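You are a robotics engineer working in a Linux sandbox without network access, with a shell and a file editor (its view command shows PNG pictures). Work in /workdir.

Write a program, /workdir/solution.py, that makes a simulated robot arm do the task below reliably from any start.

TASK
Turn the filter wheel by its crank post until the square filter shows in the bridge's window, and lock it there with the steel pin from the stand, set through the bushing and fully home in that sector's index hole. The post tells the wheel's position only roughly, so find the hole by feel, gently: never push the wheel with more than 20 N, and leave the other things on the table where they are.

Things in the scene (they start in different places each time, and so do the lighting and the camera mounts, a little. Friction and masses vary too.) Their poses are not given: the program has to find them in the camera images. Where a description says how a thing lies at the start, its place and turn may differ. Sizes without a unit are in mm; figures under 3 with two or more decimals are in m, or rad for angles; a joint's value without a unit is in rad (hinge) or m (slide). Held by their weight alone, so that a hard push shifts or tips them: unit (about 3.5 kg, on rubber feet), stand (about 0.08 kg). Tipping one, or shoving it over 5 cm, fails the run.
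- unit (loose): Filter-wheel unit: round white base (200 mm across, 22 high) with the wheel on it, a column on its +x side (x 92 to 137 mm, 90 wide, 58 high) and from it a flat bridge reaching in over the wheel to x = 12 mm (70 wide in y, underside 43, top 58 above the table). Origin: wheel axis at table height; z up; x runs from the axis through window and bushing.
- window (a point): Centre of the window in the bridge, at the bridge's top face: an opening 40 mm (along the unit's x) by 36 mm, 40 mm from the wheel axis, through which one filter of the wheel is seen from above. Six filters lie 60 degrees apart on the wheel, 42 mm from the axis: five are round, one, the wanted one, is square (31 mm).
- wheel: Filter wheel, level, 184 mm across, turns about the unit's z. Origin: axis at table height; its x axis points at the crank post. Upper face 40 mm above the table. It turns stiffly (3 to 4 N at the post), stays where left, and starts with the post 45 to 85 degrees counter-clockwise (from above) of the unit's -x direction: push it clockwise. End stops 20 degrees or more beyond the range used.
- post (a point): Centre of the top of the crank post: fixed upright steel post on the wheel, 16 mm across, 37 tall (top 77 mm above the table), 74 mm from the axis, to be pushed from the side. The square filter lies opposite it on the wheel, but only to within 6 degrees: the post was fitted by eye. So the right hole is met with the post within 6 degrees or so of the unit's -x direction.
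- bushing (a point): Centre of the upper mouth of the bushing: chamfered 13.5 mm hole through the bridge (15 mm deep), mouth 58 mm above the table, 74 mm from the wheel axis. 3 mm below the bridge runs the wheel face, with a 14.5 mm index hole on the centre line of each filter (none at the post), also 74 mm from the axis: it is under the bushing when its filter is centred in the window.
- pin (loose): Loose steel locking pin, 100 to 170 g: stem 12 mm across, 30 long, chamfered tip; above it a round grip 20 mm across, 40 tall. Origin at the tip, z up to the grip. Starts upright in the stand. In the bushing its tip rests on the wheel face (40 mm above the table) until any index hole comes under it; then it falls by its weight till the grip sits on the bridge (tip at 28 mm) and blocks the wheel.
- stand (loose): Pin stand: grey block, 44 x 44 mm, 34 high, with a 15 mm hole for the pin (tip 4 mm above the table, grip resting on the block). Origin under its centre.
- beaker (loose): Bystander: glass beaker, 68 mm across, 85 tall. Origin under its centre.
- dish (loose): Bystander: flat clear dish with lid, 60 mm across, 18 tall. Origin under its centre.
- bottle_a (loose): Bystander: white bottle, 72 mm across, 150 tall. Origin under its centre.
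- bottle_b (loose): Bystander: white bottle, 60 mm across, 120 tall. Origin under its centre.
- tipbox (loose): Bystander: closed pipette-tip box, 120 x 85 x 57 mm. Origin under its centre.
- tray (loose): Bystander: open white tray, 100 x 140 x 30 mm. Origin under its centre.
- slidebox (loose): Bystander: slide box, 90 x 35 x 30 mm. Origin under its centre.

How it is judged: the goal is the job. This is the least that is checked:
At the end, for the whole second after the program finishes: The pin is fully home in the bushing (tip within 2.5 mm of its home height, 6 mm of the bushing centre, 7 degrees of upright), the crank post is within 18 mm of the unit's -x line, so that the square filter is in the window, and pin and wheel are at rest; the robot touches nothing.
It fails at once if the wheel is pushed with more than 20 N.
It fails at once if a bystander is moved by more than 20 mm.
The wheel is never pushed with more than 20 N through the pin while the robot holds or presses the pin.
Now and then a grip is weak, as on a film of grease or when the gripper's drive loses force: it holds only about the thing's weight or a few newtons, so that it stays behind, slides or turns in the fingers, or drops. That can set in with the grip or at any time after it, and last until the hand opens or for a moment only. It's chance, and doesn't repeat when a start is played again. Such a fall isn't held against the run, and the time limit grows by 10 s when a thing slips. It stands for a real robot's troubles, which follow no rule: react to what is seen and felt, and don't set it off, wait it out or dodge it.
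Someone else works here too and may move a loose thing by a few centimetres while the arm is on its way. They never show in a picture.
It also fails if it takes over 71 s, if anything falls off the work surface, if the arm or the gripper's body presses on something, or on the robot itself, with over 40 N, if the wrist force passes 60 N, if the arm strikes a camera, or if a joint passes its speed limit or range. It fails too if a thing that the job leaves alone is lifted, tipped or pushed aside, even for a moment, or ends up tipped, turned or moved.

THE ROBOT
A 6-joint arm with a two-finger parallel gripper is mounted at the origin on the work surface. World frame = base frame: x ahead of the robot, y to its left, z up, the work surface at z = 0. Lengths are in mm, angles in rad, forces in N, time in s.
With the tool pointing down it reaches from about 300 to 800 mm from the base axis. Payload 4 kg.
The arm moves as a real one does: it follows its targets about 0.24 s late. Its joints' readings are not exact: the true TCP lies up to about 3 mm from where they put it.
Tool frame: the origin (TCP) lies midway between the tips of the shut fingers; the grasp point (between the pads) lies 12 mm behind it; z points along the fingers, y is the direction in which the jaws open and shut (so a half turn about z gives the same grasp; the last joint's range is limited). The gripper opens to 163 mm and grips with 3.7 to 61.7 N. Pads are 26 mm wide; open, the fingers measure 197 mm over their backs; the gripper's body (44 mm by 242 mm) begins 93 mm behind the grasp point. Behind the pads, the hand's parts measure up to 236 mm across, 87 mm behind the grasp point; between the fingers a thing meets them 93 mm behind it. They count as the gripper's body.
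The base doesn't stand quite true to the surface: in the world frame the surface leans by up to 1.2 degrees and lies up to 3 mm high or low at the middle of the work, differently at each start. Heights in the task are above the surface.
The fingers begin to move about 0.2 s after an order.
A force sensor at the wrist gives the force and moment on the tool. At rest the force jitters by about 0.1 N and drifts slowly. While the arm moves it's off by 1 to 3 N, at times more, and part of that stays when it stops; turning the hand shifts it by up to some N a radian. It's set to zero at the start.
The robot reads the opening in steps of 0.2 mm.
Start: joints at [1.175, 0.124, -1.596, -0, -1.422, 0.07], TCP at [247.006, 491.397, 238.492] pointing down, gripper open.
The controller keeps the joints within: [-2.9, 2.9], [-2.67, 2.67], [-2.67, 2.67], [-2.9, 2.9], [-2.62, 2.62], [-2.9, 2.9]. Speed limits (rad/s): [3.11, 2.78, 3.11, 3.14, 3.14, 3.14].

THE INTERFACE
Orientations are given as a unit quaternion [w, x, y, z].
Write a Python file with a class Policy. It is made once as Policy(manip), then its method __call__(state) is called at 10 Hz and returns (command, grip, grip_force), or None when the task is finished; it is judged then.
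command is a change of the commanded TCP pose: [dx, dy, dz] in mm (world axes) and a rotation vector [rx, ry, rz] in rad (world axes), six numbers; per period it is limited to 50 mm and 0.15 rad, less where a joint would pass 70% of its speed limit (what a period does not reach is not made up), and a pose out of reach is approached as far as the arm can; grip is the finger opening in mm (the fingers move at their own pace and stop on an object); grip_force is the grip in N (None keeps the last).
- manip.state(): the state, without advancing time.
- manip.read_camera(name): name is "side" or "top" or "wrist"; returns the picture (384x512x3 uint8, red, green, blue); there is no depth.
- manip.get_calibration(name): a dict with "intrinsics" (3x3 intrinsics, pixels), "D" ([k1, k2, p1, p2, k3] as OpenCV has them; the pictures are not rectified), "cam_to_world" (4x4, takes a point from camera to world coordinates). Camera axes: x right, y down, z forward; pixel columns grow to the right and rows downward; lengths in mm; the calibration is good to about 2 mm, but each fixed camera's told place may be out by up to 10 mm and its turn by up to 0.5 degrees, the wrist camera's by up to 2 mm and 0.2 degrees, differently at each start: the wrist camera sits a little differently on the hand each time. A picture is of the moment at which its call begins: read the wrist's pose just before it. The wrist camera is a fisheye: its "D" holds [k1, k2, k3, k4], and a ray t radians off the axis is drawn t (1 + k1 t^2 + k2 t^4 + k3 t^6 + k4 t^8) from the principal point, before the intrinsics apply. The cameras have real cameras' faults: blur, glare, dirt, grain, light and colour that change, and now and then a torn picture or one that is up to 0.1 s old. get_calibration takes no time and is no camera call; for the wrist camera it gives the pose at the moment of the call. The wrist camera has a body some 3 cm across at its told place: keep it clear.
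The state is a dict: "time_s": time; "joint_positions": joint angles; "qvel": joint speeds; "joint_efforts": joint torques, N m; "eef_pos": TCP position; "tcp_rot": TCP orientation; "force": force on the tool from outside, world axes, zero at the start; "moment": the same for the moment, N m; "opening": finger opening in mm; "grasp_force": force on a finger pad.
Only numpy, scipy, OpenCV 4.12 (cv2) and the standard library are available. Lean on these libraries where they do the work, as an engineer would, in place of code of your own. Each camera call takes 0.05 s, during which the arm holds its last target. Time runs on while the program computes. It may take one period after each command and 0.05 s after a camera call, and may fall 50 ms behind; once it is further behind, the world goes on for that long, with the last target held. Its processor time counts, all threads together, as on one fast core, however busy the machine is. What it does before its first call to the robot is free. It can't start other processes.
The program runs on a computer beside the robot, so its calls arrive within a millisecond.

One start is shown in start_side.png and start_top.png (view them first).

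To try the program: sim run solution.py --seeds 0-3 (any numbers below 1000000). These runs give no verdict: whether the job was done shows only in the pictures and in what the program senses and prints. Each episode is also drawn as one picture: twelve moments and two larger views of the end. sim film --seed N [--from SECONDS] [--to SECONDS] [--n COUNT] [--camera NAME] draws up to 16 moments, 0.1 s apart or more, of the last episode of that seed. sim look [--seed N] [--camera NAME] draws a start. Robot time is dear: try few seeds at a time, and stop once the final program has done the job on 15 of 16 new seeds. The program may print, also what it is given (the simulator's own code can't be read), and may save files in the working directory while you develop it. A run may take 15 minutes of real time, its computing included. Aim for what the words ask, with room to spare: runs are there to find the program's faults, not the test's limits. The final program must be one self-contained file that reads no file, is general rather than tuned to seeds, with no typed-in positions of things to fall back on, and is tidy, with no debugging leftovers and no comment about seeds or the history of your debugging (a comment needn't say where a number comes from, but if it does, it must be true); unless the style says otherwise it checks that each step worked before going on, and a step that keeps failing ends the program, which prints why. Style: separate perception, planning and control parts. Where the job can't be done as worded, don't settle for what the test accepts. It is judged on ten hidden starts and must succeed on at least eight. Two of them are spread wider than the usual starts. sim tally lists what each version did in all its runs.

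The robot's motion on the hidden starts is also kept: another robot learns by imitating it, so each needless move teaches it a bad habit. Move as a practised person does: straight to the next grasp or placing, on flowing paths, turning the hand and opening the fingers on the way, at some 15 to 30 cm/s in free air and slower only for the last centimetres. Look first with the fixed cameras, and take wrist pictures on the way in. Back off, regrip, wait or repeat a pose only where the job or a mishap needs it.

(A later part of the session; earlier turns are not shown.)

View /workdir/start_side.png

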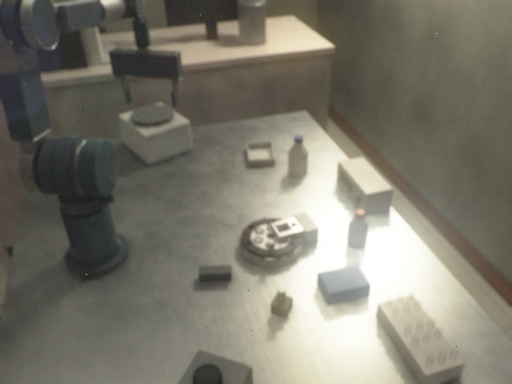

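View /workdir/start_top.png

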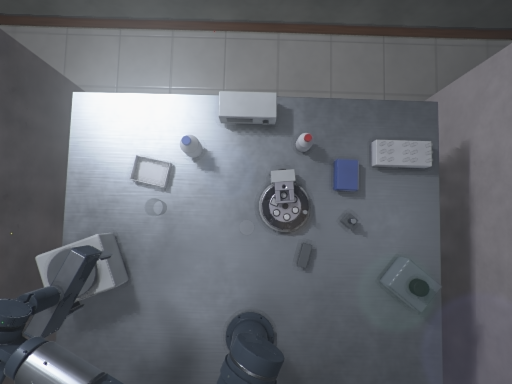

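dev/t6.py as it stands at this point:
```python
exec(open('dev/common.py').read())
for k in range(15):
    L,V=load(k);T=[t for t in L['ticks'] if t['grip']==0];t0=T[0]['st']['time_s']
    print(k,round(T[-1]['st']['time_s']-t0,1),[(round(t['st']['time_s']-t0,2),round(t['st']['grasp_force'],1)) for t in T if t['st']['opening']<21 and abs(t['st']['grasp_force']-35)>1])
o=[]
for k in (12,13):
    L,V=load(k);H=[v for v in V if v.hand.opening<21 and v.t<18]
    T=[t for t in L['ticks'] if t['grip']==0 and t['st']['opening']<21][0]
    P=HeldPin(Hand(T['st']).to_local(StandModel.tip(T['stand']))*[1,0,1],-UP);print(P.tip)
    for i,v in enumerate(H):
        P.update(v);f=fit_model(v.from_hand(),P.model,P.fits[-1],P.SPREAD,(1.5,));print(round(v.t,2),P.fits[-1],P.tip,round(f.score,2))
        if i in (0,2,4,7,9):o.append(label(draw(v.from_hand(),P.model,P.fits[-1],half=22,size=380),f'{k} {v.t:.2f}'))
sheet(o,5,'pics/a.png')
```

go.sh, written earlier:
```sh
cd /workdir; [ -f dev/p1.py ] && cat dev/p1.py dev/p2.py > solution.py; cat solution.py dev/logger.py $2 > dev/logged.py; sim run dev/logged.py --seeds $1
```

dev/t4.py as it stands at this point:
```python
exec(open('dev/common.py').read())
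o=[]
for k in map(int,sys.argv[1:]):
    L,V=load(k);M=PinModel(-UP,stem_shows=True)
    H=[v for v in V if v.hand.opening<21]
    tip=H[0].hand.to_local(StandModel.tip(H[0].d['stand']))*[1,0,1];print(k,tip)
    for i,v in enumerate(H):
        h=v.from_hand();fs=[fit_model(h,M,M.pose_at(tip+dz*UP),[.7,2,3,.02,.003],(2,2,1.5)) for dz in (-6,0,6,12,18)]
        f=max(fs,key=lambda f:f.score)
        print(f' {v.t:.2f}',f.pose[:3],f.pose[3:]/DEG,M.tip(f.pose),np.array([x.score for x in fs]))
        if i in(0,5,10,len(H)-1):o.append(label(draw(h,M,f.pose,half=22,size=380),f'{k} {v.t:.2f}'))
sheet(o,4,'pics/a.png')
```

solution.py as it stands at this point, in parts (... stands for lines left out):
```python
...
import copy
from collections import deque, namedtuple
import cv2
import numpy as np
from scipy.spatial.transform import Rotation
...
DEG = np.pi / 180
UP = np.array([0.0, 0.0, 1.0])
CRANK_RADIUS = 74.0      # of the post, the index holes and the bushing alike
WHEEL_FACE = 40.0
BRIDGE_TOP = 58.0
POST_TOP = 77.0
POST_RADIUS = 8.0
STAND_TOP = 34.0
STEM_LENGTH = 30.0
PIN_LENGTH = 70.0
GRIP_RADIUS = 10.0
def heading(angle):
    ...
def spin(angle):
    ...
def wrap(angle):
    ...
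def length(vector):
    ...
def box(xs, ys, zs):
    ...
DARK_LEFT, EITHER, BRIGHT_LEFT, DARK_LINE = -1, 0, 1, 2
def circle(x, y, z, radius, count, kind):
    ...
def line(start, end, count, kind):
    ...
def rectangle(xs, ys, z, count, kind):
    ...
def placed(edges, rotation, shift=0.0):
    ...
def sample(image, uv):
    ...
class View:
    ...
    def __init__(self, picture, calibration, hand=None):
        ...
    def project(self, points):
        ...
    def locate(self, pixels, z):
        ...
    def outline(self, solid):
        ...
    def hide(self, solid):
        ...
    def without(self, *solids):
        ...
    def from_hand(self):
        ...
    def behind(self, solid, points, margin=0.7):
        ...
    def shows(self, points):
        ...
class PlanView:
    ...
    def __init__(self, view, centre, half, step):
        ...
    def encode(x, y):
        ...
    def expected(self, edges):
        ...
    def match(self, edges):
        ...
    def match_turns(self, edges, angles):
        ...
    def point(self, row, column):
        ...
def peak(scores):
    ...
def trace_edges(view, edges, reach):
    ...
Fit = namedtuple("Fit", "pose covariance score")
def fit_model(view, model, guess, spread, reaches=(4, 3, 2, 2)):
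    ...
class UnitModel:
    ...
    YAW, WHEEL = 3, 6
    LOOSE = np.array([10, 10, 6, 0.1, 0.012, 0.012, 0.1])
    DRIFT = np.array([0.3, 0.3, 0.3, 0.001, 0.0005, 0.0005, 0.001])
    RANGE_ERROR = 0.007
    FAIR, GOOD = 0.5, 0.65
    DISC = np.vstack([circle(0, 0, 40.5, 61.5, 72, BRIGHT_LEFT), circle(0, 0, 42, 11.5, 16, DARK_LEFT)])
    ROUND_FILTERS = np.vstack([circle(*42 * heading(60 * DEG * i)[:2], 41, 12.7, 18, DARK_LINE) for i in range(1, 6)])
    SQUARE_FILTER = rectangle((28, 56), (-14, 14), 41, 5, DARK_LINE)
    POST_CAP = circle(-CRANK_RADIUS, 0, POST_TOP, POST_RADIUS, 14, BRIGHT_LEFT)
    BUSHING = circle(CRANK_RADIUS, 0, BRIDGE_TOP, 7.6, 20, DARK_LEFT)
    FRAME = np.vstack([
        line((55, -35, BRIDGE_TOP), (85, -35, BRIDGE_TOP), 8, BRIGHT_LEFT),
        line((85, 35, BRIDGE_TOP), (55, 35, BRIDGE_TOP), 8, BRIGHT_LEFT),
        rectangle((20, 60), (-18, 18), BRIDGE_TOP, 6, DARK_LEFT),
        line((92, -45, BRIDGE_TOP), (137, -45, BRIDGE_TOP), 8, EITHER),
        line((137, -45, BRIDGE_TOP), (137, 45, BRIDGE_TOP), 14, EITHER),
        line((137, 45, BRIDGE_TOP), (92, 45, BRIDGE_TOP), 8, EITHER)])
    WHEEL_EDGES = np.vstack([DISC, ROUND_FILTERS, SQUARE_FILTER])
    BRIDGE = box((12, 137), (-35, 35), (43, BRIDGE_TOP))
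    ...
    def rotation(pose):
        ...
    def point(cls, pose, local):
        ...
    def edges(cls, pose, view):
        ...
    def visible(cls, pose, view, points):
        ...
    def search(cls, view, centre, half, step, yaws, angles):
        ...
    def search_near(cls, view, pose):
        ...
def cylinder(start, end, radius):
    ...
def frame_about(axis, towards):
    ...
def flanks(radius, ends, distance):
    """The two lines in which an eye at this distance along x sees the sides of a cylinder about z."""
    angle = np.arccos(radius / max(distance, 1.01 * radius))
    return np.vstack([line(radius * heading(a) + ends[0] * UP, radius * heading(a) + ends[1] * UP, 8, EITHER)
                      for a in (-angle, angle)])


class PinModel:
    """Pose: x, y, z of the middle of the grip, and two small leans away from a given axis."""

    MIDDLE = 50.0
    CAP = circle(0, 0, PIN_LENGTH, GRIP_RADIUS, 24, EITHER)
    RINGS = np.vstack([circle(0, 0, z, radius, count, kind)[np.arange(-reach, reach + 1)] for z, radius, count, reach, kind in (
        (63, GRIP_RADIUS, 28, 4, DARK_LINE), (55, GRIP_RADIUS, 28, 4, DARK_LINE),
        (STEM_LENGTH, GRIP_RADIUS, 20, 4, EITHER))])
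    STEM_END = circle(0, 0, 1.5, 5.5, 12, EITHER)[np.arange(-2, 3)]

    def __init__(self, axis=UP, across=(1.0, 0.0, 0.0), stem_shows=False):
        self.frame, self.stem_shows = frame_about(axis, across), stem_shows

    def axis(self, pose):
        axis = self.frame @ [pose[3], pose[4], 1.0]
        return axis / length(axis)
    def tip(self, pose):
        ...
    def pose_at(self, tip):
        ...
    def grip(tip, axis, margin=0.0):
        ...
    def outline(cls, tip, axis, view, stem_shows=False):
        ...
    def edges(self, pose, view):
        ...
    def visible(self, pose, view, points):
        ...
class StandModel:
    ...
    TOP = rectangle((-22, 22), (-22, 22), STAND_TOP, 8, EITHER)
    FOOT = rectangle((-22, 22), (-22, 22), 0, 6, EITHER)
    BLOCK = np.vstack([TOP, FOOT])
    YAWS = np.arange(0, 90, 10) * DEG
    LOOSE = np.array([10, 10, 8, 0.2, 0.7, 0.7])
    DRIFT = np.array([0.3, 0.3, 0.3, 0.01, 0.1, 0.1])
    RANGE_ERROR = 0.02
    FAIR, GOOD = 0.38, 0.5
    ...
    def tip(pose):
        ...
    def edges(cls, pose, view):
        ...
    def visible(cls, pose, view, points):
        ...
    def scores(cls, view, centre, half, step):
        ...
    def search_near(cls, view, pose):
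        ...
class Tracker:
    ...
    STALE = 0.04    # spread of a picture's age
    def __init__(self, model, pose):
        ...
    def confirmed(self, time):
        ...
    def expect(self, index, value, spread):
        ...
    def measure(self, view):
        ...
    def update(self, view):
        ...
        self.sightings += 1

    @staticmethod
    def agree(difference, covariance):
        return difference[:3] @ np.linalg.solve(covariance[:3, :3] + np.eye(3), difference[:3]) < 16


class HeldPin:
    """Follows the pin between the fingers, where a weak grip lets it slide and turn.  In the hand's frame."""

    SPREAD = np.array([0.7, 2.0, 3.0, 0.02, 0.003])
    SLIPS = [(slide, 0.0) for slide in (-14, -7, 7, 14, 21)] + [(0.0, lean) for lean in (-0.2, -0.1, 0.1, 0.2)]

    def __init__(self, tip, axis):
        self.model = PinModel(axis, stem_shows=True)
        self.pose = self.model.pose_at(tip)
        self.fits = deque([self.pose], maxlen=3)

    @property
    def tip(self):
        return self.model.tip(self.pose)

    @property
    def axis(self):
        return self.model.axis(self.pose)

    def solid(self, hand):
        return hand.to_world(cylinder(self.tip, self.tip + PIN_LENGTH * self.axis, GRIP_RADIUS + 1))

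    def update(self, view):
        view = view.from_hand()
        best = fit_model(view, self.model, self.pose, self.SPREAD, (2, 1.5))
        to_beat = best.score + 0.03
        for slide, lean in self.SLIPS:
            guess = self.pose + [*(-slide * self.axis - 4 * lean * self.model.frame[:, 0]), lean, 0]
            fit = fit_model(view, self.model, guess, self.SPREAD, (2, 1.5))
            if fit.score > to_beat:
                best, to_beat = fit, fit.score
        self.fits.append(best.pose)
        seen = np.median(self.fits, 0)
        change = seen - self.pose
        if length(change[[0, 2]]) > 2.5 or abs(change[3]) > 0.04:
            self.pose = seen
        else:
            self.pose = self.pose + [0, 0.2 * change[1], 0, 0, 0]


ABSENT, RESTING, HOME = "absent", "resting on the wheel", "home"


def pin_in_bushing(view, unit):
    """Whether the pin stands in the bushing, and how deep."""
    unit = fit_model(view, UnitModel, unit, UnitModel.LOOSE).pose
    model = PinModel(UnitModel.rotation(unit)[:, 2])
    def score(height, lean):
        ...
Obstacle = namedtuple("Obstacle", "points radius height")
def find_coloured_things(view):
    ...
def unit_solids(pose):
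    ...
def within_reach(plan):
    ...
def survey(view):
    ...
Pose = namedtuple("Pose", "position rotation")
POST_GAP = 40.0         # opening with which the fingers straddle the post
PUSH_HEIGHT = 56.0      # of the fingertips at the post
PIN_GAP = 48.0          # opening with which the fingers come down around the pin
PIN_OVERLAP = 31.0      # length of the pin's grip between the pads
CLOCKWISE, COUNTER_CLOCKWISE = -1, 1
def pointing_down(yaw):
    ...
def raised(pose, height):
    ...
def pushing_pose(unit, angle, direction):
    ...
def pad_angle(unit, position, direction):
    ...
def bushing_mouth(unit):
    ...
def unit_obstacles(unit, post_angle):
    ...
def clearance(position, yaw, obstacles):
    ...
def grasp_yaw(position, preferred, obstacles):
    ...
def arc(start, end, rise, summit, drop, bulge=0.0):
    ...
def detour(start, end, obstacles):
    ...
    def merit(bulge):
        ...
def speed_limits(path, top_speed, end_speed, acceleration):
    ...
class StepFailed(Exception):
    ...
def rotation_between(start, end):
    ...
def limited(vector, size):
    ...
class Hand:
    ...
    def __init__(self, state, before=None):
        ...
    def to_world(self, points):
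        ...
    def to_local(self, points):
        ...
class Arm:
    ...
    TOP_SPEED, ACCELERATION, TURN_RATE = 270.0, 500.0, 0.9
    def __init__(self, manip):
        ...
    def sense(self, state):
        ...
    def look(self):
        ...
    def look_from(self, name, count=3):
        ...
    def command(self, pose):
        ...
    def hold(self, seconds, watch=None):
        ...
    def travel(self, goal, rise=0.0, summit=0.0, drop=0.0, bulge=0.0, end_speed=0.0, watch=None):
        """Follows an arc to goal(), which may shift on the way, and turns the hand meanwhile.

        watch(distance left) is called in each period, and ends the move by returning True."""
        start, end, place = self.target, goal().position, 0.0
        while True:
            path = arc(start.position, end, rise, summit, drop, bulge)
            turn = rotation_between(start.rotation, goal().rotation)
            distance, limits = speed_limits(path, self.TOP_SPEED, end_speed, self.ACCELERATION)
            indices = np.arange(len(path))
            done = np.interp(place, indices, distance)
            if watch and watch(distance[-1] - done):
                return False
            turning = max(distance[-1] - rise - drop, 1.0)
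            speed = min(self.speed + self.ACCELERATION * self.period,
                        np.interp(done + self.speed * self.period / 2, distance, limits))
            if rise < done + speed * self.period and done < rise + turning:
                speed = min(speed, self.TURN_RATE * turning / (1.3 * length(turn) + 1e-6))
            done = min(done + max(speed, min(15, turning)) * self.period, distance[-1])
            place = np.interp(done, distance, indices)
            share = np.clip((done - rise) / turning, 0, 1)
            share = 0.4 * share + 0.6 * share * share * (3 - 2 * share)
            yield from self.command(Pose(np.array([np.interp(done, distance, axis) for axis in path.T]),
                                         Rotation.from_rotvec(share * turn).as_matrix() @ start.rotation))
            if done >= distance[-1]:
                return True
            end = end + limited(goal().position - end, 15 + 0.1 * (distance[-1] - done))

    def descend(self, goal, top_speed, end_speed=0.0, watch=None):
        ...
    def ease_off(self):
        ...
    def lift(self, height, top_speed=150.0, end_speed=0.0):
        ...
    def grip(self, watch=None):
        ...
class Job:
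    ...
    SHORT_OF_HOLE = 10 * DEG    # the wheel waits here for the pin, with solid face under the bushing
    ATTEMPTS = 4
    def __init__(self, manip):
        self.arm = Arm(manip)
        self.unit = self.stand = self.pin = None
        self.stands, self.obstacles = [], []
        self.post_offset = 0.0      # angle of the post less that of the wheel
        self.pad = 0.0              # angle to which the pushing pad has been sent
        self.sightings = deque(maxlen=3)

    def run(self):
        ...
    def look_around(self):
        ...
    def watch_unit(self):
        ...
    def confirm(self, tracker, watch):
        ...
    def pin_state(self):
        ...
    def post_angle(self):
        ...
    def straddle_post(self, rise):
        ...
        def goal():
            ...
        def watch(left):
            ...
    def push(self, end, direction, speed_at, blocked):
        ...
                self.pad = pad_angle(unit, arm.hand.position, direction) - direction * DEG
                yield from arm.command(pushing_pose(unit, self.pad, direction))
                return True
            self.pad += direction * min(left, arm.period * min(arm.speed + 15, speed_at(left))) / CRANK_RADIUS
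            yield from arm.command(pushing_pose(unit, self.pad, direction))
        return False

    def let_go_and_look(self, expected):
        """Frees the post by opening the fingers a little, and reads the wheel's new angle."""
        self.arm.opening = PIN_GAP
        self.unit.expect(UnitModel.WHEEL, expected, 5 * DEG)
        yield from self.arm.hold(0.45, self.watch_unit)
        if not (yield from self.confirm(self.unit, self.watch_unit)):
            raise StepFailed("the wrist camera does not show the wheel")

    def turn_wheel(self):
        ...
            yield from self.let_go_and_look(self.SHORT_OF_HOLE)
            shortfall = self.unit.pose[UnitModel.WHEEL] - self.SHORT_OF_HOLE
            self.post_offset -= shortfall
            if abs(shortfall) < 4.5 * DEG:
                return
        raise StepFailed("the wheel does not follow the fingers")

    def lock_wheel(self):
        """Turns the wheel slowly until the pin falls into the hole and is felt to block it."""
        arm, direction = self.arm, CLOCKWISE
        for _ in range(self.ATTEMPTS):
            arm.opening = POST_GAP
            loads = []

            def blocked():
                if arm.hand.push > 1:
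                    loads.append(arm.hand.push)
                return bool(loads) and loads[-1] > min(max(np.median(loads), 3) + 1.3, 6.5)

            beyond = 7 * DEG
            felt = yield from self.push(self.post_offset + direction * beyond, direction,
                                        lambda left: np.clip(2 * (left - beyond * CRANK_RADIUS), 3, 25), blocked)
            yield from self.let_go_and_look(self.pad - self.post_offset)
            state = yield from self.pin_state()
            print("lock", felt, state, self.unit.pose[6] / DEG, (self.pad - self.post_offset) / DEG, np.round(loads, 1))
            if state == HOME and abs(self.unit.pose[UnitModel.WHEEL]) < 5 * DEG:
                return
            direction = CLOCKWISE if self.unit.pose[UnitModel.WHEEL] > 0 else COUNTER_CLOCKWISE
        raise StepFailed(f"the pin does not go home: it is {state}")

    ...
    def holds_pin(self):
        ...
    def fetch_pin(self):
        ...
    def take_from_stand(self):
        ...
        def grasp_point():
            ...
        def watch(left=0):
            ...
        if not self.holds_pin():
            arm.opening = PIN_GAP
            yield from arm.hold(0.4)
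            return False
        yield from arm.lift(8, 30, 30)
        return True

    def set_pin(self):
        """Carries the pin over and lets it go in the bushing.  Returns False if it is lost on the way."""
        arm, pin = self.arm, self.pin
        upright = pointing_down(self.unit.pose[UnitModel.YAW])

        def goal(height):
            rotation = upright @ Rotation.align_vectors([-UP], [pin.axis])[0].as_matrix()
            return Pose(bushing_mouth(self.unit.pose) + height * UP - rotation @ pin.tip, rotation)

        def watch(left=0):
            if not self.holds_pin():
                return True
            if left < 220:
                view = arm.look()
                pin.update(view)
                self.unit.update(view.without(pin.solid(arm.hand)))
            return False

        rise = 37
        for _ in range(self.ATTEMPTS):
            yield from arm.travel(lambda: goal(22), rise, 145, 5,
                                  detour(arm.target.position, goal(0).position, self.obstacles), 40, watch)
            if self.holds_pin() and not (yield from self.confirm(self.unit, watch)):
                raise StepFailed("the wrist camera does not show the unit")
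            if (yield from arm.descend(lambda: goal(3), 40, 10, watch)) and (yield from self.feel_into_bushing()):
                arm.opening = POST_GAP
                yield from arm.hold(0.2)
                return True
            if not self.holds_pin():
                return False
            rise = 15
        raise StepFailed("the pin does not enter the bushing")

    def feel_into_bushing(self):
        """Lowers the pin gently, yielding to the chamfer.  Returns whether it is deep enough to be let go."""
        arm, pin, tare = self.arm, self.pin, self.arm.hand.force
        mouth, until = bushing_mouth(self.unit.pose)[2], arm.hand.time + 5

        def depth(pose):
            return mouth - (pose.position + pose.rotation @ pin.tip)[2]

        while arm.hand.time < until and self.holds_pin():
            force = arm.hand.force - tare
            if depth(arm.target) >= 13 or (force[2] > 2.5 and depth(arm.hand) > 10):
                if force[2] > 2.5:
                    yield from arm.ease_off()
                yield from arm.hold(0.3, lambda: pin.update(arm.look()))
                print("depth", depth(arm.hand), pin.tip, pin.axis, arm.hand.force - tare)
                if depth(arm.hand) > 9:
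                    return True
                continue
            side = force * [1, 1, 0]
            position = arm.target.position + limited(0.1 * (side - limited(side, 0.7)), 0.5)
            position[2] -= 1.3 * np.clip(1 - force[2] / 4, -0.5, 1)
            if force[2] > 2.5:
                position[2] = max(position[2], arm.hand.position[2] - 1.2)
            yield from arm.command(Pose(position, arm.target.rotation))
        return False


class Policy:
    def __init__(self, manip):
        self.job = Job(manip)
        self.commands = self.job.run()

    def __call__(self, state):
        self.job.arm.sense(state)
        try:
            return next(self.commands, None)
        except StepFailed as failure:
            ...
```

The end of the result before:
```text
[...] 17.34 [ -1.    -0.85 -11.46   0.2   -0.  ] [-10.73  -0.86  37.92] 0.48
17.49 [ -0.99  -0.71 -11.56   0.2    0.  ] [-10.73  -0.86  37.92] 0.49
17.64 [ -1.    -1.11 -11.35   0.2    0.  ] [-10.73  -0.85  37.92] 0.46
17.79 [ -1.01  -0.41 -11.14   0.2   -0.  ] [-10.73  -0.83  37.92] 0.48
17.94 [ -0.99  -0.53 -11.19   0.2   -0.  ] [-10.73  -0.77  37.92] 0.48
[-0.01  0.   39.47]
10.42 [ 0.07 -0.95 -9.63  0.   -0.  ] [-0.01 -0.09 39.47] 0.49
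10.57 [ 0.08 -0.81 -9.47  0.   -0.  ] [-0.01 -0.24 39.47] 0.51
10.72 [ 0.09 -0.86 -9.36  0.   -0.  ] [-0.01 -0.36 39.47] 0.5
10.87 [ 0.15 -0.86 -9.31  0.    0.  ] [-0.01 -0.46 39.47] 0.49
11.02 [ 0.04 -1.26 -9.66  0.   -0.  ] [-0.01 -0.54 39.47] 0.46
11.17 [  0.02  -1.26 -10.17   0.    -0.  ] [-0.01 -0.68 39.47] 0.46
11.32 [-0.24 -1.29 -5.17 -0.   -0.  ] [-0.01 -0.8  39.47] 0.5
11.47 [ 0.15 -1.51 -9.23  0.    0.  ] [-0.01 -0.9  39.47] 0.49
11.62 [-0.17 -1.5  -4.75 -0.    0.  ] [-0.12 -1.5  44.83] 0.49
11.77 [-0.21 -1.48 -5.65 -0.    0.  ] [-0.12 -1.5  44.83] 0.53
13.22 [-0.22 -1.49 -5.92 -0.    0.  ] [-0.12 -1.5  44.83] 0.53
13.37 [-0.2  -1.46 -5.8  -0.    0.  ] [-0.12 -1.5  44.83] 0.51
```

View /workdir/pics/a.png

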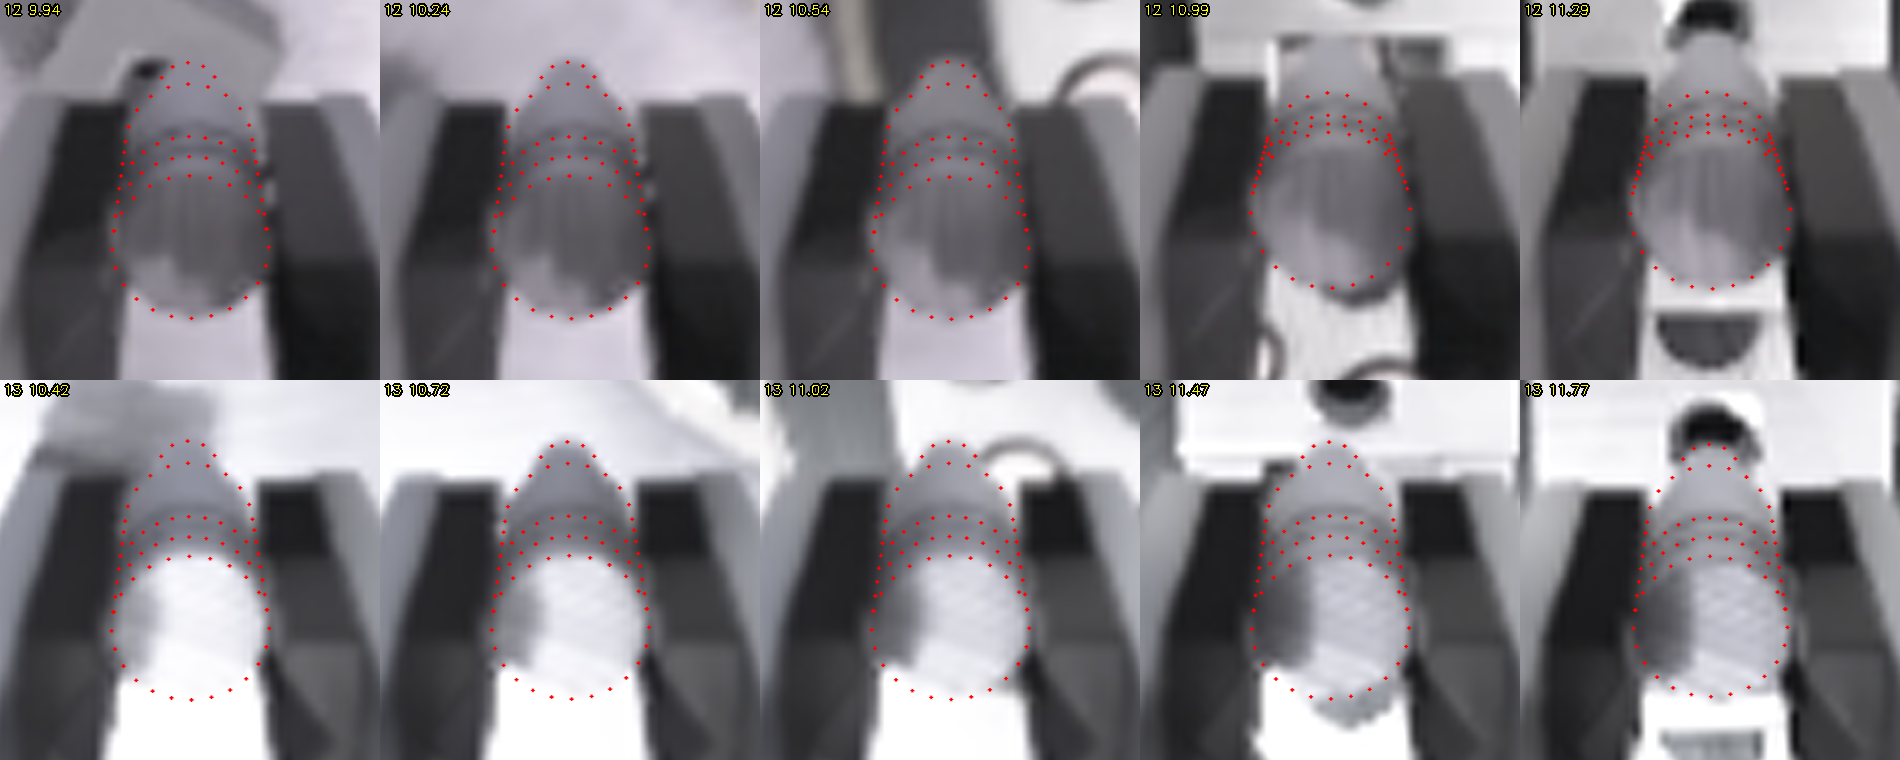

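```bash
cd /workdir; cat > dev/t7.py <<'E'
exec(open('dev/common.py').read())
o=[]
for k in (0,1,2,3,4,9,10,11,12,13,14):
    L,V=load(k);H=[v for v in V if v.hand.opening<21 and v.t<18]
    T=[t for t in L['ticks'] if t['grip']==0 and t['st']['opening']<21][0]
    tip=Hand(T['st']).to_local(StandModel.tip(T['stand']))*[1,0,1]
    z=np.arange(10,125,.25);a=np.linspace(-.5,.5,9)
    P=np.stack(np.broadcast_arrays(10*np.cos(a)[None],10*np.sin(a)[None],-z[:,None]),-1)+tip
    cols=[]
    for v in H[:24]:
        p=cv2.remap(v.grey,*v.from_hand().project(P).astype('f4').transpose(2,0,1),cv2.INTER_CUBIC).mean(1);p=p-cv2.GaussianBlur(p[:,None],(0,0),14)[:,0];cols.append(128+110*p/(abs(p)+4))
    im=np.zeros((len(z),26),'u1');im[:,:len(cols)]=np.array(cols).T;im=cv2.cvtColor(cv2.resize(im,None,fx=7,fy=2,interpolation=0),cv2.COLOR_GRAY2BGR)
    for zz in (30,55,63,70):im[int((zz-10)*8),::3]=(0,0,255)
    o.append(label(im,str(k)))
sheet(o,11,'pics/a.png')
E
python3 dev/t7.py
```

View /workdir/pics/a.png

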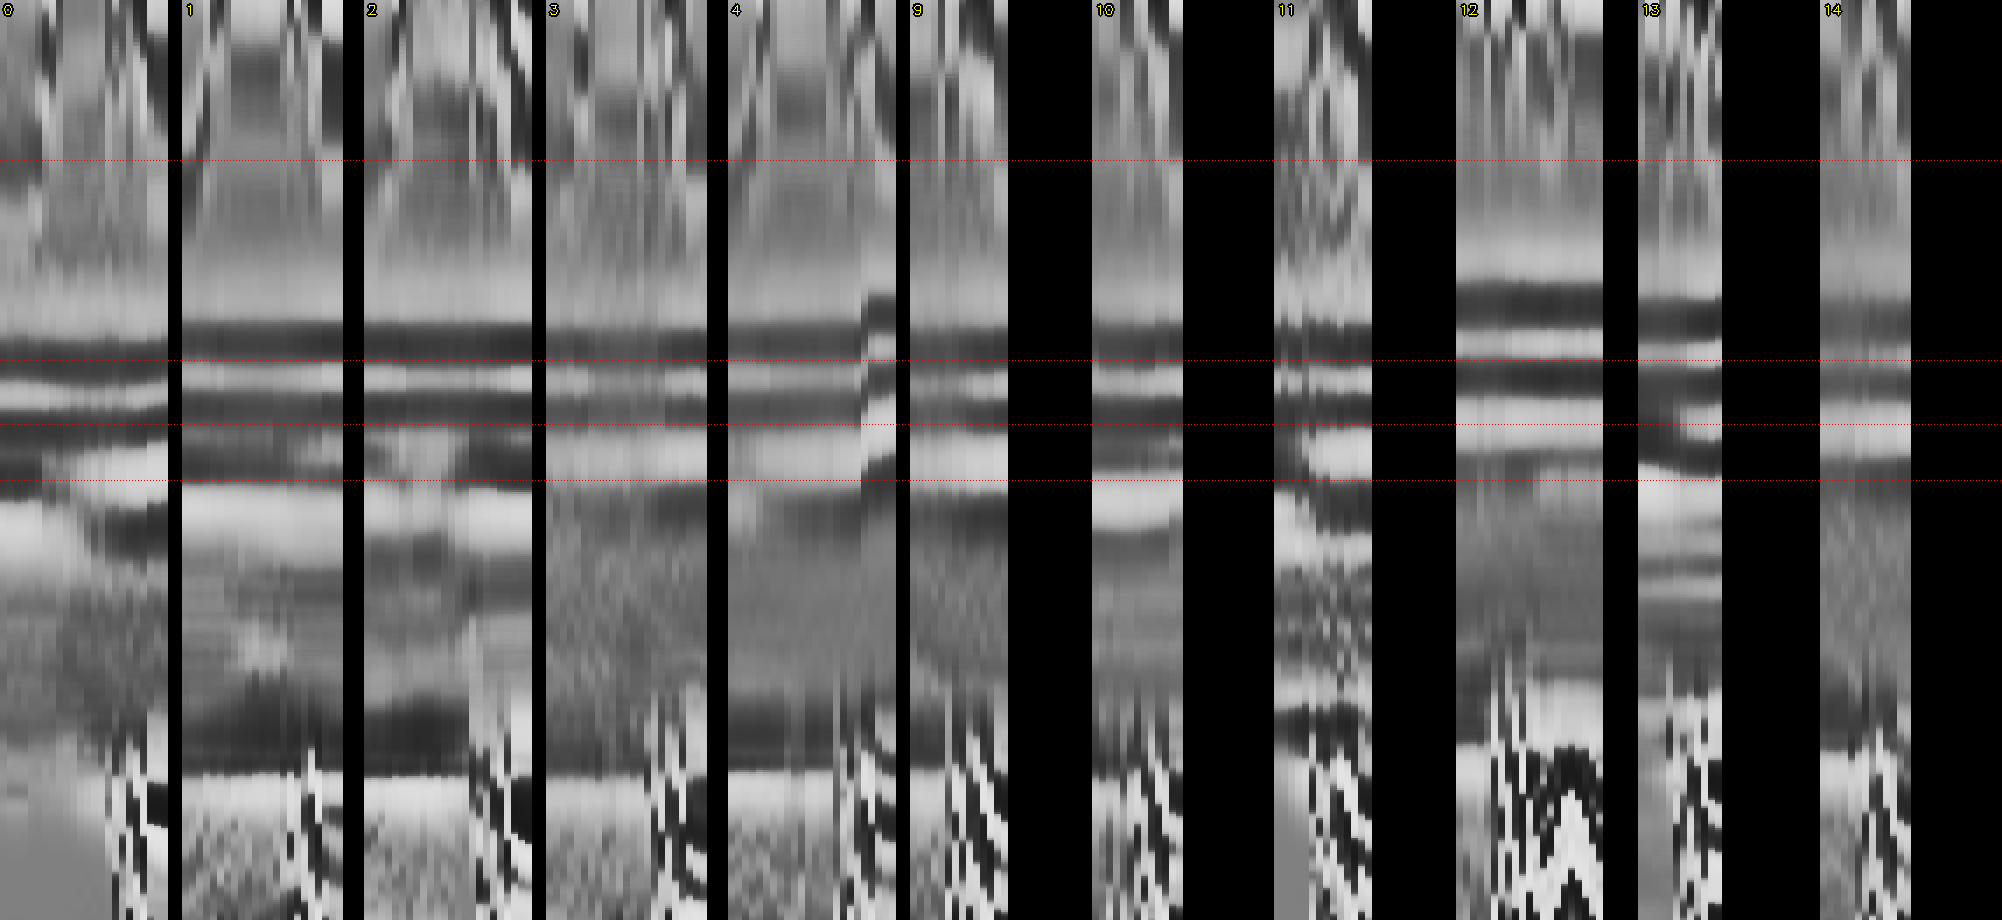

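```bash
cd /workdir; cat dev/p1.py dev/p2.py > solution.py; rm dev/p1.py dev/p2.py; cat > dev/ed.py <<'E'
s=open('solution.py').read()
def rep(a,b):
    global s
    assert s.count(a)==1,(s.count(a),a)
    s=s.replace(a,b)
def between(a,b,new):
    global s
    i=s.index(a);j=s.index(b,i);s=s[:i]+new+s[j:]
def save():open('solution.py','w').write(s)
E
python3 - <<'E'
exec(open('dev/ed.py').read())
between("    CAP = circle(0, 0, PIN","    def __init__(self, axis=UP",'''    GROOVES = (54.0, 62.0)
    CAP = circle(0, 0, PIN_LENGTH, GRIP_RADIUS - 0.4, 24, EITHER)
    NEAR_SIDE = np.arange(-4, 5)
    RINGS = np.vstack([circle(0, 0, GROOVES[0], GRIP_RADIUS, 28, DARK_LINE)[NEAR_SIDE],
                       circle(0, 0, GROOVES[1], GRIP_RADIUS, 28, DARK_LINE)[NEAR_SIDE],
                       circle(0, 0, STEM_LENGTH, GRIP_RADIUS, 20, EITHER)[NEAR_SIDE]])
    STEM_END = circle(0, 0, 1.5, 5.5, 12, EITHER)[np.arange(-2, 3)]

''')
between("class HeldPin:","ABSENT, RESTING",'''class HeldPin:
    """Follows the pin between the fingers, where a weak grip lets it slide.  In the hand's frame."""

    SLIDES = np.arange(-14, 28, 0.5)

    def __init__(self, tip, axis):
        self.grasped_tip, self.axis = np.array(tip), np.array(axis)
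        self.model = PinModel(axis, stem_shows=True)
        self.slide = 0.0                                 # towards the tip
        self.evidence = np.zeros(len(self.SLIDES))
        self.sideways = [0.0]                            # where the camera draws the middle of the jaws

    @property
    def tip(self):
        return self.grasped_tip - self.slide * self.axis + [0, np.median(self.sideways), 0]

    def solid(self, hand):
        return hand.to_world(cylinder(self.tip, self.tip + PIN_LENGTH * self.axis, GRIP_RADIUS + 1))

    def update(self, view):
        view = view.from_hand()
        near_side = circle(0, 0, 0, GRIP_RADIUS, 50, EITHER)[PinModel.NEAR_SIDE, :3]
        near_side = near_side @ frame_about(self.axis, view.eye - self.tip).T + self.tip + self.slide * self.axis

        def brightness(height):
            return sample(view.grey, view.project(near_side + (height - self.SLIDES)[:, None, None] * self.axis)).mean(1)

        def groove(height):
            depth = np.minimum(brightness(height - 4), brightness(height + 4)) - brightness(height)
            return depth / (abs(depth) + 3)

        first, second = PinModel.GROOVES
        match = groove(first) + groove(second) - np.maximum(groove(2 * first - second), 0)
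        self.evidence = 0.45 * self.evidence + match - 0.01 * abs(self.SLIDES - self.slide)
        if self.evidence.max() > 0.5:
            self.slide = self.SLIDES[np.argmax(self.evidence)]
        fit = fit_model(view, self.model, self.model.pose_at(self.tip), [0.7, 2.0, 1.5, 0.01, 0.003], (2, 1.5))
        self.sideways.append(fit.pose[1])


''')
rep('''            if done >= distance[-1]:
                return True
''','''            if distance[-1] - done <= end_speed * self.period:
                return True
''')
between("    def let_go_and_look","    def lock_wheel",'''    def let_go_and_look(self, direction):
        """Frees the post by opening the fingers a little and reads the wheel's new angle.

        Returns how far the pad got, as an angle of the post."""
        self.arm.opening = PIN_GAP
        yield from self.arm.hold(0.2)
        reached = pad_angle(self.unit.pose, self.arm.hand.position, direction)
        self.unit.expect(UnitModel.WHEEL, reached - self.post_offset, 5 * DEG)
        if not (yield from self.confirm(self.unit, self.watch_unit)):
            raise StepFailed("the wrist camera does not show the wheel")
        return reached

    def turn_wheel(self):
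        """Brings the square filter into the window, just short of its index hole."""
        arm = self.arm
        for _ in range(self.ATTEMPTS):
            arm.opening = POST_GAP
            direction = CLOCKWISE if self.unit.pose[UnitModel.WHEEL] > self.SHORT_OF_HOLE else COUNTER_CLOCKWISE
            if (yield from self.push(self.SHORT_OF_HOLE + self.post_offset + direction * DEG, direction,
                                     lambda left: min(70, np.sqrt(200 * left)), lambda: arm.hand.push > 9)):
                raise StepFailed("the wheel does not turn")
            yield from arm.hold(0.1)
            reached = yield from self.let_go_and_look(direction)
            self.post_offset = np.clip(reached - self.unit.pose[UnitModel.WHEEL], -10 * DEG, 10 * DEG)
            if -4 * DEG < self.unit.pose[UnitModel.WHEEL] - self.SHORT_OF_HOLE < 10 * DEG:
                return
        raise StepFailed("the wheel does not follow the fingers")

''')
rep('''            yield from self.let_go_and_look(self.pad - self.post_offset)
''','''            reached = yield from self.let_go_and_look(direction)
''')
rep("(self.pad - self.post_offset) / DEG, np.round(loads, 1))","(reached - self.post_offset) / DEG, np.round(loads[-4:], 1), len(loads))")
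rep('''        self.pad = 0.0              # angle to which the pushing pad has been sent
''','')
s=s.replace("self.pad ","pad ").replace("self.pad)","pad)").replace("self.pad,","pad,")
between("    def set_pin","class Policy",'''    def set_pin(self):
        """Carries the pin over and lets it go in the bushing.  Returns False if it is lost on the way."""
        arm, pin = self.arm, self.pin
        rotation = pointing_down(self.unit.pose[UnitModel.YAW])
        aim = np.zeros(3)

        def goal(height):
            return Pose(bushing_mouth(self.unit.pose) + aim + height * UP - rotation @ pin.tip, rotation)

        def watch(left=0):
            if left < 220:
                view = arm.look()
                pin.update(view)
                self.unit.update(view.without(pin.solid(arm.hand)))
            return not self.holds_pin()

        yield from arm.travel(lambda: goal(20), 37, 140, 5, detour(arm.target.position, goal(0).position, self.obstacles),
                              40, watch)
        # A pin that has turned between the pads points off along the hand's x.
        for offset in (0, 4, -4, 8, -8, 0):
            aim = offset * np.cross(rotation[:, 1], UP)
            if not self.holds_pin():
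                return False
            if not (yield from self.confirm(self.unit, watch)):
                raise StepFailed("the wrist camera does not show the unit")
            if (yield from arm.descend(lambda: goal(3), 40, 10, watch)) and (yield from self.feel_into_bushing()):
                arm.opening = POST_GAP
                yield from arm.hold(0.2)
                return True
            if self.holds_pin():
                yield from arm.lift(goal(16).position[2] - arm.target.position[2], 60)
                yield from arm.hold(0.3, watch)
        raise StepFailed("the pin does not enter the bushing")

    def feel_into_bushing(self):
        """Lowers the pin gently, yielding to the chamfer.  Returns whether it is deep enough to be let go.

        It stops a few millimetres above the wheel, so that the wheel is never pressed."""
        arm, pin, tare = self.arm, self.pin, self.arm.hand.force
        mouth, until, slide = bushing_mouth(self.unit.pose)[2], arm.hand.time + 4, pin.slide

        def depth(pose):
            return mouth - (pose.position + pose.rotation @ pin.tip)[2]

        while arm.hand.time < until and self.holds_pin() and pin.slide > slide - 6:
            force = arm.hand.force - tare
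            side = force * [1, 1, 0]
            if depth(arm.hand) > 10:
                print("depth", depth(arm.hand), pin.tip, pin.slide, force)
                if depth(arm.target) > 14:
                    yield from arm.ease_off()
                return True
            if force[2] > 4 and length(side) < 0.45 * force[2]:
                break
            pin.update(arm.look())
            position = arm.target.position + limited(0.15 * (side - limited(side, 0.7)), 0.8)
            position[2] -= min(14 * arm.period, 0.6 * (13 - depth(arm.target))) * np.clip(1 - force[2] / 4, 0, 1)
            if force[2] > 2.5:
                position[2] = max(position[2], arm.hand.position[2] - 1.0)
            yield from arm.command(Pose(position, arm.target.rotation))
        yield from arm.ease_off()
        return False


''')
save()
E
cat > dev/t6.py <<'E'
exec(open('dev/common.py').read())
for k in map(int,sys.argv[1:]):
    L,V=load(k);H=[v for v in V if 17<v.hand.opening<21 and v.t<18]
    T=[t for t in L['ticks'] if t['grip']==0 and t['st']['opening']<21][0]
    P=HeldPin(Hand(T['st']).to_local(StandModel.tip(T['stand']))*[1,0,1],-UP);r=[];e=[]
    for i,v in enumerate(H):
        P.update(v);r.append(P.slide);e.append(P.evidence.max())
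    print(k,*r,'|',np.round([min(e),np.median(e)],1),P.tip,np.std(P.sideways[1:]).round(2))
E
python3 dev/t6.py $(seq 0 14)
```

```text
0 -1.0 -1.0 -1.0 -1.0 -1.0 -1.0 -1.5 -1.5 -1.5 -1.5 -1.5 -1.5 -1.5 -1.5 -1.5 -1.5 -1.5 -1.5 -1.5 -1.5 -1.5 -1.5 -1.5 -1.0 -1.0 | [1.4 2.6] [-0.07  1.15 40.87] 0.15
1 1.5 1.0 1.0 1.0 1.0 1.0 1.0 1.0 1.0 1.0 1.0 1.0 1.0 1.0 1.0 1.0 1.0 1.0 1.0 1.0 1.0 1.0 1.0 | [1.1 1.9] [-0.45  0.12 44.32] 0.07
2 1.0 1.0 1.0 1.0 1.0 1.0 1.0 0.5 0.5 0.5 0.5 0.5 0.5 0.5 0.5 0.5 0.5 0.5 0.5 0.5 0.5 0.5 0.5 0.5 | [1.3 2. ] [-0.19  0.24 43.75] 0.14
3 0.5 0.5 0.5 0.5 0.5 0.5 0.5 0.5 0.5 0.5 0.5 0.0 0.0 0.0 0.5 0.5 0.5 0.5 0.5 0.5 0.5 0.5 0.5 | [0.9 1.7] [ 0.25 -1.11 42.63] 0.19
4 1.0 1.0 1.0 1.0 1.0 1.0 1.0 1.0 1.0 1.0 1.0 1.0 1.0 1.0 1.0 1.0 1.0 1.0 1.0 1.5 1.5 4.5 4.5 4.5 | [0.4 1.4] [-0.33  0.12 47.37] 0.2
5 1.0 1.0 1.0 1.5 1.0 1.0 1.0 1.0 1.0 | [1.3 2.4] [-0.03 -0.28 43.4 ] 0.23
6 0.0 0.0 0.0 0.5 0.5 0.5 0.0 0.0 0.0 0.0 0.0 | [1.2 2. ] [-0.21  0.59 43.68] 0.07
7 1.5 1.5 1.5 1.5 1.5 1.5 1.5 1.5 1.5 | [0.9 1.5] [-0.44 -0.38 44.97] 0.09
8 1.5 1.5 1.5 1.5 1.5 1.5 1.5 1.5 1.5 1.5 1.5 1.5 1.5 1.5 1.5 1.5 1.5 | [1.4 2.4] [-0.15  0.77 43.92] 0.08
9 0.0 -0.5 -0.5 -0.5 -0.5 -0.5 0.0 0.0 0.0 0.0 0.0 0.0 0.0 0.0 | [0.4 1.1] [ 0.    0.49 40.22] 0.19
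10 0.5 0.5 0.0 0.0 0.0 0.0 0.0 0.0 0.0 0.0 0.0 0.5 0.5 | [1.  1.9] [-0.38 -0.12 41.72] 0.15
11 0.5 0.5 0.5 0.5 0.5 0.5 0.5 0.5 0.5 0.5 0.5 0.5 0.5 0.5 | [1.3 2.3] [ 0.07  0.57 39.97] 0.15
12 5.0 5.0 5.0 5.0 5.0 5.0 5.0 5.0 5.0 5.0 5.0 5.0 5.0 5.0 5.0 5.0 5.0 5.0 5.0 5.0 5.0 | [1.2 2.3] [-0.15 -0.67 44.45] 0.19
13 4.0 4.0 4.0 4.0 3.5 4.0 4.0 4.0 4.0 4.0 4.0 4.0 | [0.9 1.8] [-0.01 -0.81 43.47] 0.15
14 0.0 0.0 0.0 0.0 0.0 0.0 0.0 3.5 3.5 3.5 3.0 3.5 3.5 | [0.1 0.3] [ 0.    0.22 43.54] 0.26
```

```bash
cd /workdir; python3 - <<'E'
exec(open('dev/ed.py').read())
rep('''            depth = np.minimum(brightness(height - 4), brightness(height + 4)) - brightness(height)
            return depth / (abs(depth) + 3)''','''            below, above = brightness(height - 4), brightness(height + 4)
            depth = 0.7 * np.minimum(below, above) + 0.3 * np.maximum(below, above) - brightness(height)
            return depth / (abs(depth) + 2)''')
rep("self.evidence.max() > 0.5","self.evidence.max() > 0.3")
save()
E
python3 dev/t6.py $(seq 0 14); sh dev/go.sh 11-18
```

```text
0 -1.0 -1.0 -1.0 -1.0 -1.0 -1.0 -1.5 -1.5 -1.5 -1.5 -1.5 -1.5 -1.5 -1.5 -1.5 -1.5 -1.5 -1.5 -1.5 -1.5 -1.5 -1.5 -1.5 -1.0 -1.0 | [1.6 3. ] [-0.07  1.15 40.87] 0.15
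1 1.0 1.0 1.0 1.0 1.0 1.0 1.0 1.0 1.0 1.0 1.0 1.0 1.0 1.0 1.0 1.0 1.0 1.0 1.0 1.0 1.0 1.0 1.0 | [1.4 2.6] [-0.45  0.11 44.32] 0.06
2 1.0 1.0 1.0 1.0 1.0 1.0 1.0 1.0 1.0 1.0 1.0 1.0 1.0 1.0 1.0 1.0 1.0 1.0 1.0 1.0 1.0 1.0 1.0 1.0 | [1.6 2.8] [-0.19  0.25 44.25] 0.14
3 0.5 0.5 0.5 0.5 0.5 0.5 0.5 0.5 0.5 0.5 0.5 0.5 0.5 0.5 0.5 0.5 0.5 0.5 0.5 0.5 0.5 0.5 0.5 | [1.3 2.3] [ 0.25 -1.11 42.63] 0.19
4 1.0 1.0 1.0 1.0 1.0 1.0 1.0 1.0 1.0 1.0 1.0 1.0 1.0 1.0 1.0 1.0 1.0 1.0 1.0 1.5 3.0 4.0 4.5 4.5 | [1.3 2.4] [-0.33  0.12 47.37] 0.2
5 1.0 1.0 1.0 1.0 1.0 1.0 1.0 1.0 1.0 | [1.6 2.8] [-0.03 -0.28 43.4 ] 0.23
6 0.0 0.0 0.0 0.0 0.0 0.0 0.0 0.0 0.5 0.5 0.5 | [1.5 2.6] [-0.21  0.59 44.18] 0.07
7 1.5 1.5 1.5 1.5 1.5 1.5 1.5 1.5 1.5 | [1.3 2.4] [-0.44 -0.38 44.97] 0.09
8 1.5 1.5 1.5 1.5 1.5 1.5 1.5 1.5 1.5 1.5 1.5 1.5 1.5 1.5 1.5 1.5 1.5 | [1.6 3. ] [-0.15  0.77 43.92] 0.08
9 0.0 0.0 0.0 0.0 0.0 0.0 0.0 0.0 0.0 0.0 0.0 0.0 0.0 0.0 | [1.2 2.3] [ 0.    0.49 40.22] 0.18
10 0.5 0.5 0.5 0.0 0.0 0.0 0.0 0.0 0.0 0.5 0.5 0.5 0.5 | [1.4 2.7] [-0.38 -0.14 41.72] 0.16
11 0.5 0.5 0.5 0.5 0.5 0.5 0.5 0.5 0.5 0.5 0.5 0.5 0.5 0.5 | [1.6 2.9] [ 0.07  0.57 39.97] 0.15
12 5.0 5.0 5.0 5.0 5.0 5.0 5.0 5.0 5.0 5.0 5.0 5.0 5.0 5.0 5.0 5.0 5.0 5.0 5.0 5.0 5.0 | [1.5 3. ] [-0.15 -0.67 44.45] 0.19
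13 4.0 4.0 4.0 4.0 4.0 4.0 4.0 4.0 4.0 4.0 4.0 4.0 | [1.5 2.7] [-0.01 -0.81 43.47] 0.14
14 3.5 3.5 3.5 3.5 3.5 3.5 3.5 3.5 3.5 3.5 3.5 3.5 3.5 | [1. 2.] [ 0.    0.76 43.54] 0.25
seed 11: ran (23.11 s, 0.21 s of it while the program computed)
  peaks (forces smoothed over 0.04 s; joint_speed as a share of its limit): {'wrist_N': 6.69, 'joint_speed': 0.34}
  printed:
    depth 11.031531912430438 [ 0.3187711   0.78576022 39.83141966] 0.0 [-0.60851177  1.83427759  0.42434006]
    lock True home -1.890774335661663 -1.893489353854753 [3.4 3.4 3.8 4.8] 22
    The square filter is in the window and the pin is home.
    log 17
seed 12: ran (21.88 s, 0.23 s of it while the program computed)
  peaks (forces smoothed over 0.04 s; joint_speed as a share of its limit): {'wrist_N': 7.25, 'joint_speed': 0.34}
  printed:
    depth 11.367980737382233 [-0.28833936 -0.06977236 38.60246329] -1.0 [ 0.04702379 -0.34319338  0.07289686]
    lock True home -1.8791733727782214 -2.354808219409977 [3.1 3.1 4.3 5.4] 24
    The square filter is in the window and the pin is home.
    log 16
seed 13: ran (21.02 s, 0.23 s of it while the program computed)
  peaks (forces smoothed over 0.04 s; joint_speed as a share of its limit): {'wrist_N': 6.51, 'joint_speed': 0.34}; upsets: ['unit was moved 32 mm at 1.9 s']
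  printed:
    depth 10.823760499583415 [-0.37992337  1.37043392 40.38058624] 0.5 [ 0.45518153 -0.54203366  0.21514735]
    lock True home -2.170978201518921 -2.8470514699111313 [3.3 3.5 4.  5.1] 25
    The square filter is in the window and the pin is home.
    log 15
seed 14: ran (22.9 s, 0.2 s of it while the program computed)
  peaks (forces smoothed over 0.04 s; joint_speed as a share of its limit): {'wrist_N': 8.27, 'joint_speed': 0.33}
  printed:
    depth 11.248629922621035 [-0.19318049  0.59190688 39.79724833] 0.0 [-2.61640064 -0.450157    1.09580067]
    lock True home -1.796232074056446 -1.8857992997939825 [3.1 3.1 4.2 5.5] 22
    The square filter is in the window and the pin is home.
    log 18
seed 15: ran (21.23 s, 0.18 s of it while the program computed)
  peaks (forces smoothed over 0.04 s; joint_speed as a share of its limit): {'wrist_N': 6.91, 'joint_speed': 0.34}
  printed:
    depth 10.798650287881934 [ 1.03430354e-02 -1.35458495e+00  4.09325494e+01] 1.0 [-0.59303623  0.08935817 -0.35984574]
    lock True home -1.734472932053983 -1.2869836379038662 [3.2 3.2 4.  5.1] 18
    The square filter is in the window and the pin is home.
    log 19
seed 16: ran (22.84 s, 0.19 s of it while the program computed)
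  peaks (forces smoothed over 0.04 s; joint_speed as a share of its limit): {'wrist_N': 7.4, 'joint_speed': 0.34}; upsets: ['unit was moved 20 mm at 2.2 s']
  printed:
    depth 11.137051772489428 [ 0.29599284  0.09592695 38.94426813] -1.0 [-0.94088564  0.37073153  0.2523336 ]
    lock True home -1.850387576973561 -1.8335032517609693 [3.3 3.5 4.4 5.6] 24
    The square filter is in the window and the pin is home.
    log 20
seed 17: ran (20.87 s, 0.23 s of it while the program computed)
  peaks (forces smoothed over 0.04 s; joint_speed as a share of its limit): {'wrist_N': 7.26, 'joint_speed': 0.34}
  printed:
    depth 10.434968991980966 [-0.38285035 -0.23001052 41.28257282] 1.0 [-1.04416724 -2.93607081  0.68062419]
    lock True home -2.0876415210362915 -2.899780646338479 [3.3 3.4 4.2 5.4] 24
    The square filter is in the window and the pin is home.
    log 21
seed 18: ran (22.67 s, 0.22 s of it while the program computed)
  peaks (forces smoothed over 0.04 s; joint_speed as a share of its limit): {'wrist_N': 6.37, 'joint_speed': 0.35}; upsets: ['unit was moved 35 mm at 2.5 s']
  printed:
    depth 11.407855795555065 [-0.13684048  0.43238305 41.96237281] 2.0 [-0.07524203 -0.08517313 -0.24003826]
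    lock True home -2.1692879995774503 -2.5490942785876816 [3.3 3.3 4.3 5.4] 23
    The square filter is in the window and the pin is home.
    log 22
seed 11 drawn, picture: /workdir/pics/film_25_11.png
seed 12 drawn, picture: /workdir/pics/film_25_12.png
seed 13 drawn, picture: /workdir/pics/film_25_13.png
seed 14 drawn, picture: /workdir/pics/film_25_14.png
seed 15 drawn, picture: /workdir/pics/film_25_15.png
seed 16 drawn, picture: /workdir/pics/film_25_16.png
seed 17 drawn, picture: /workdir/pics/film_25_17.png
seed 18 drawn, picture: /workdir/pics/film_25_18.png
8 run
```

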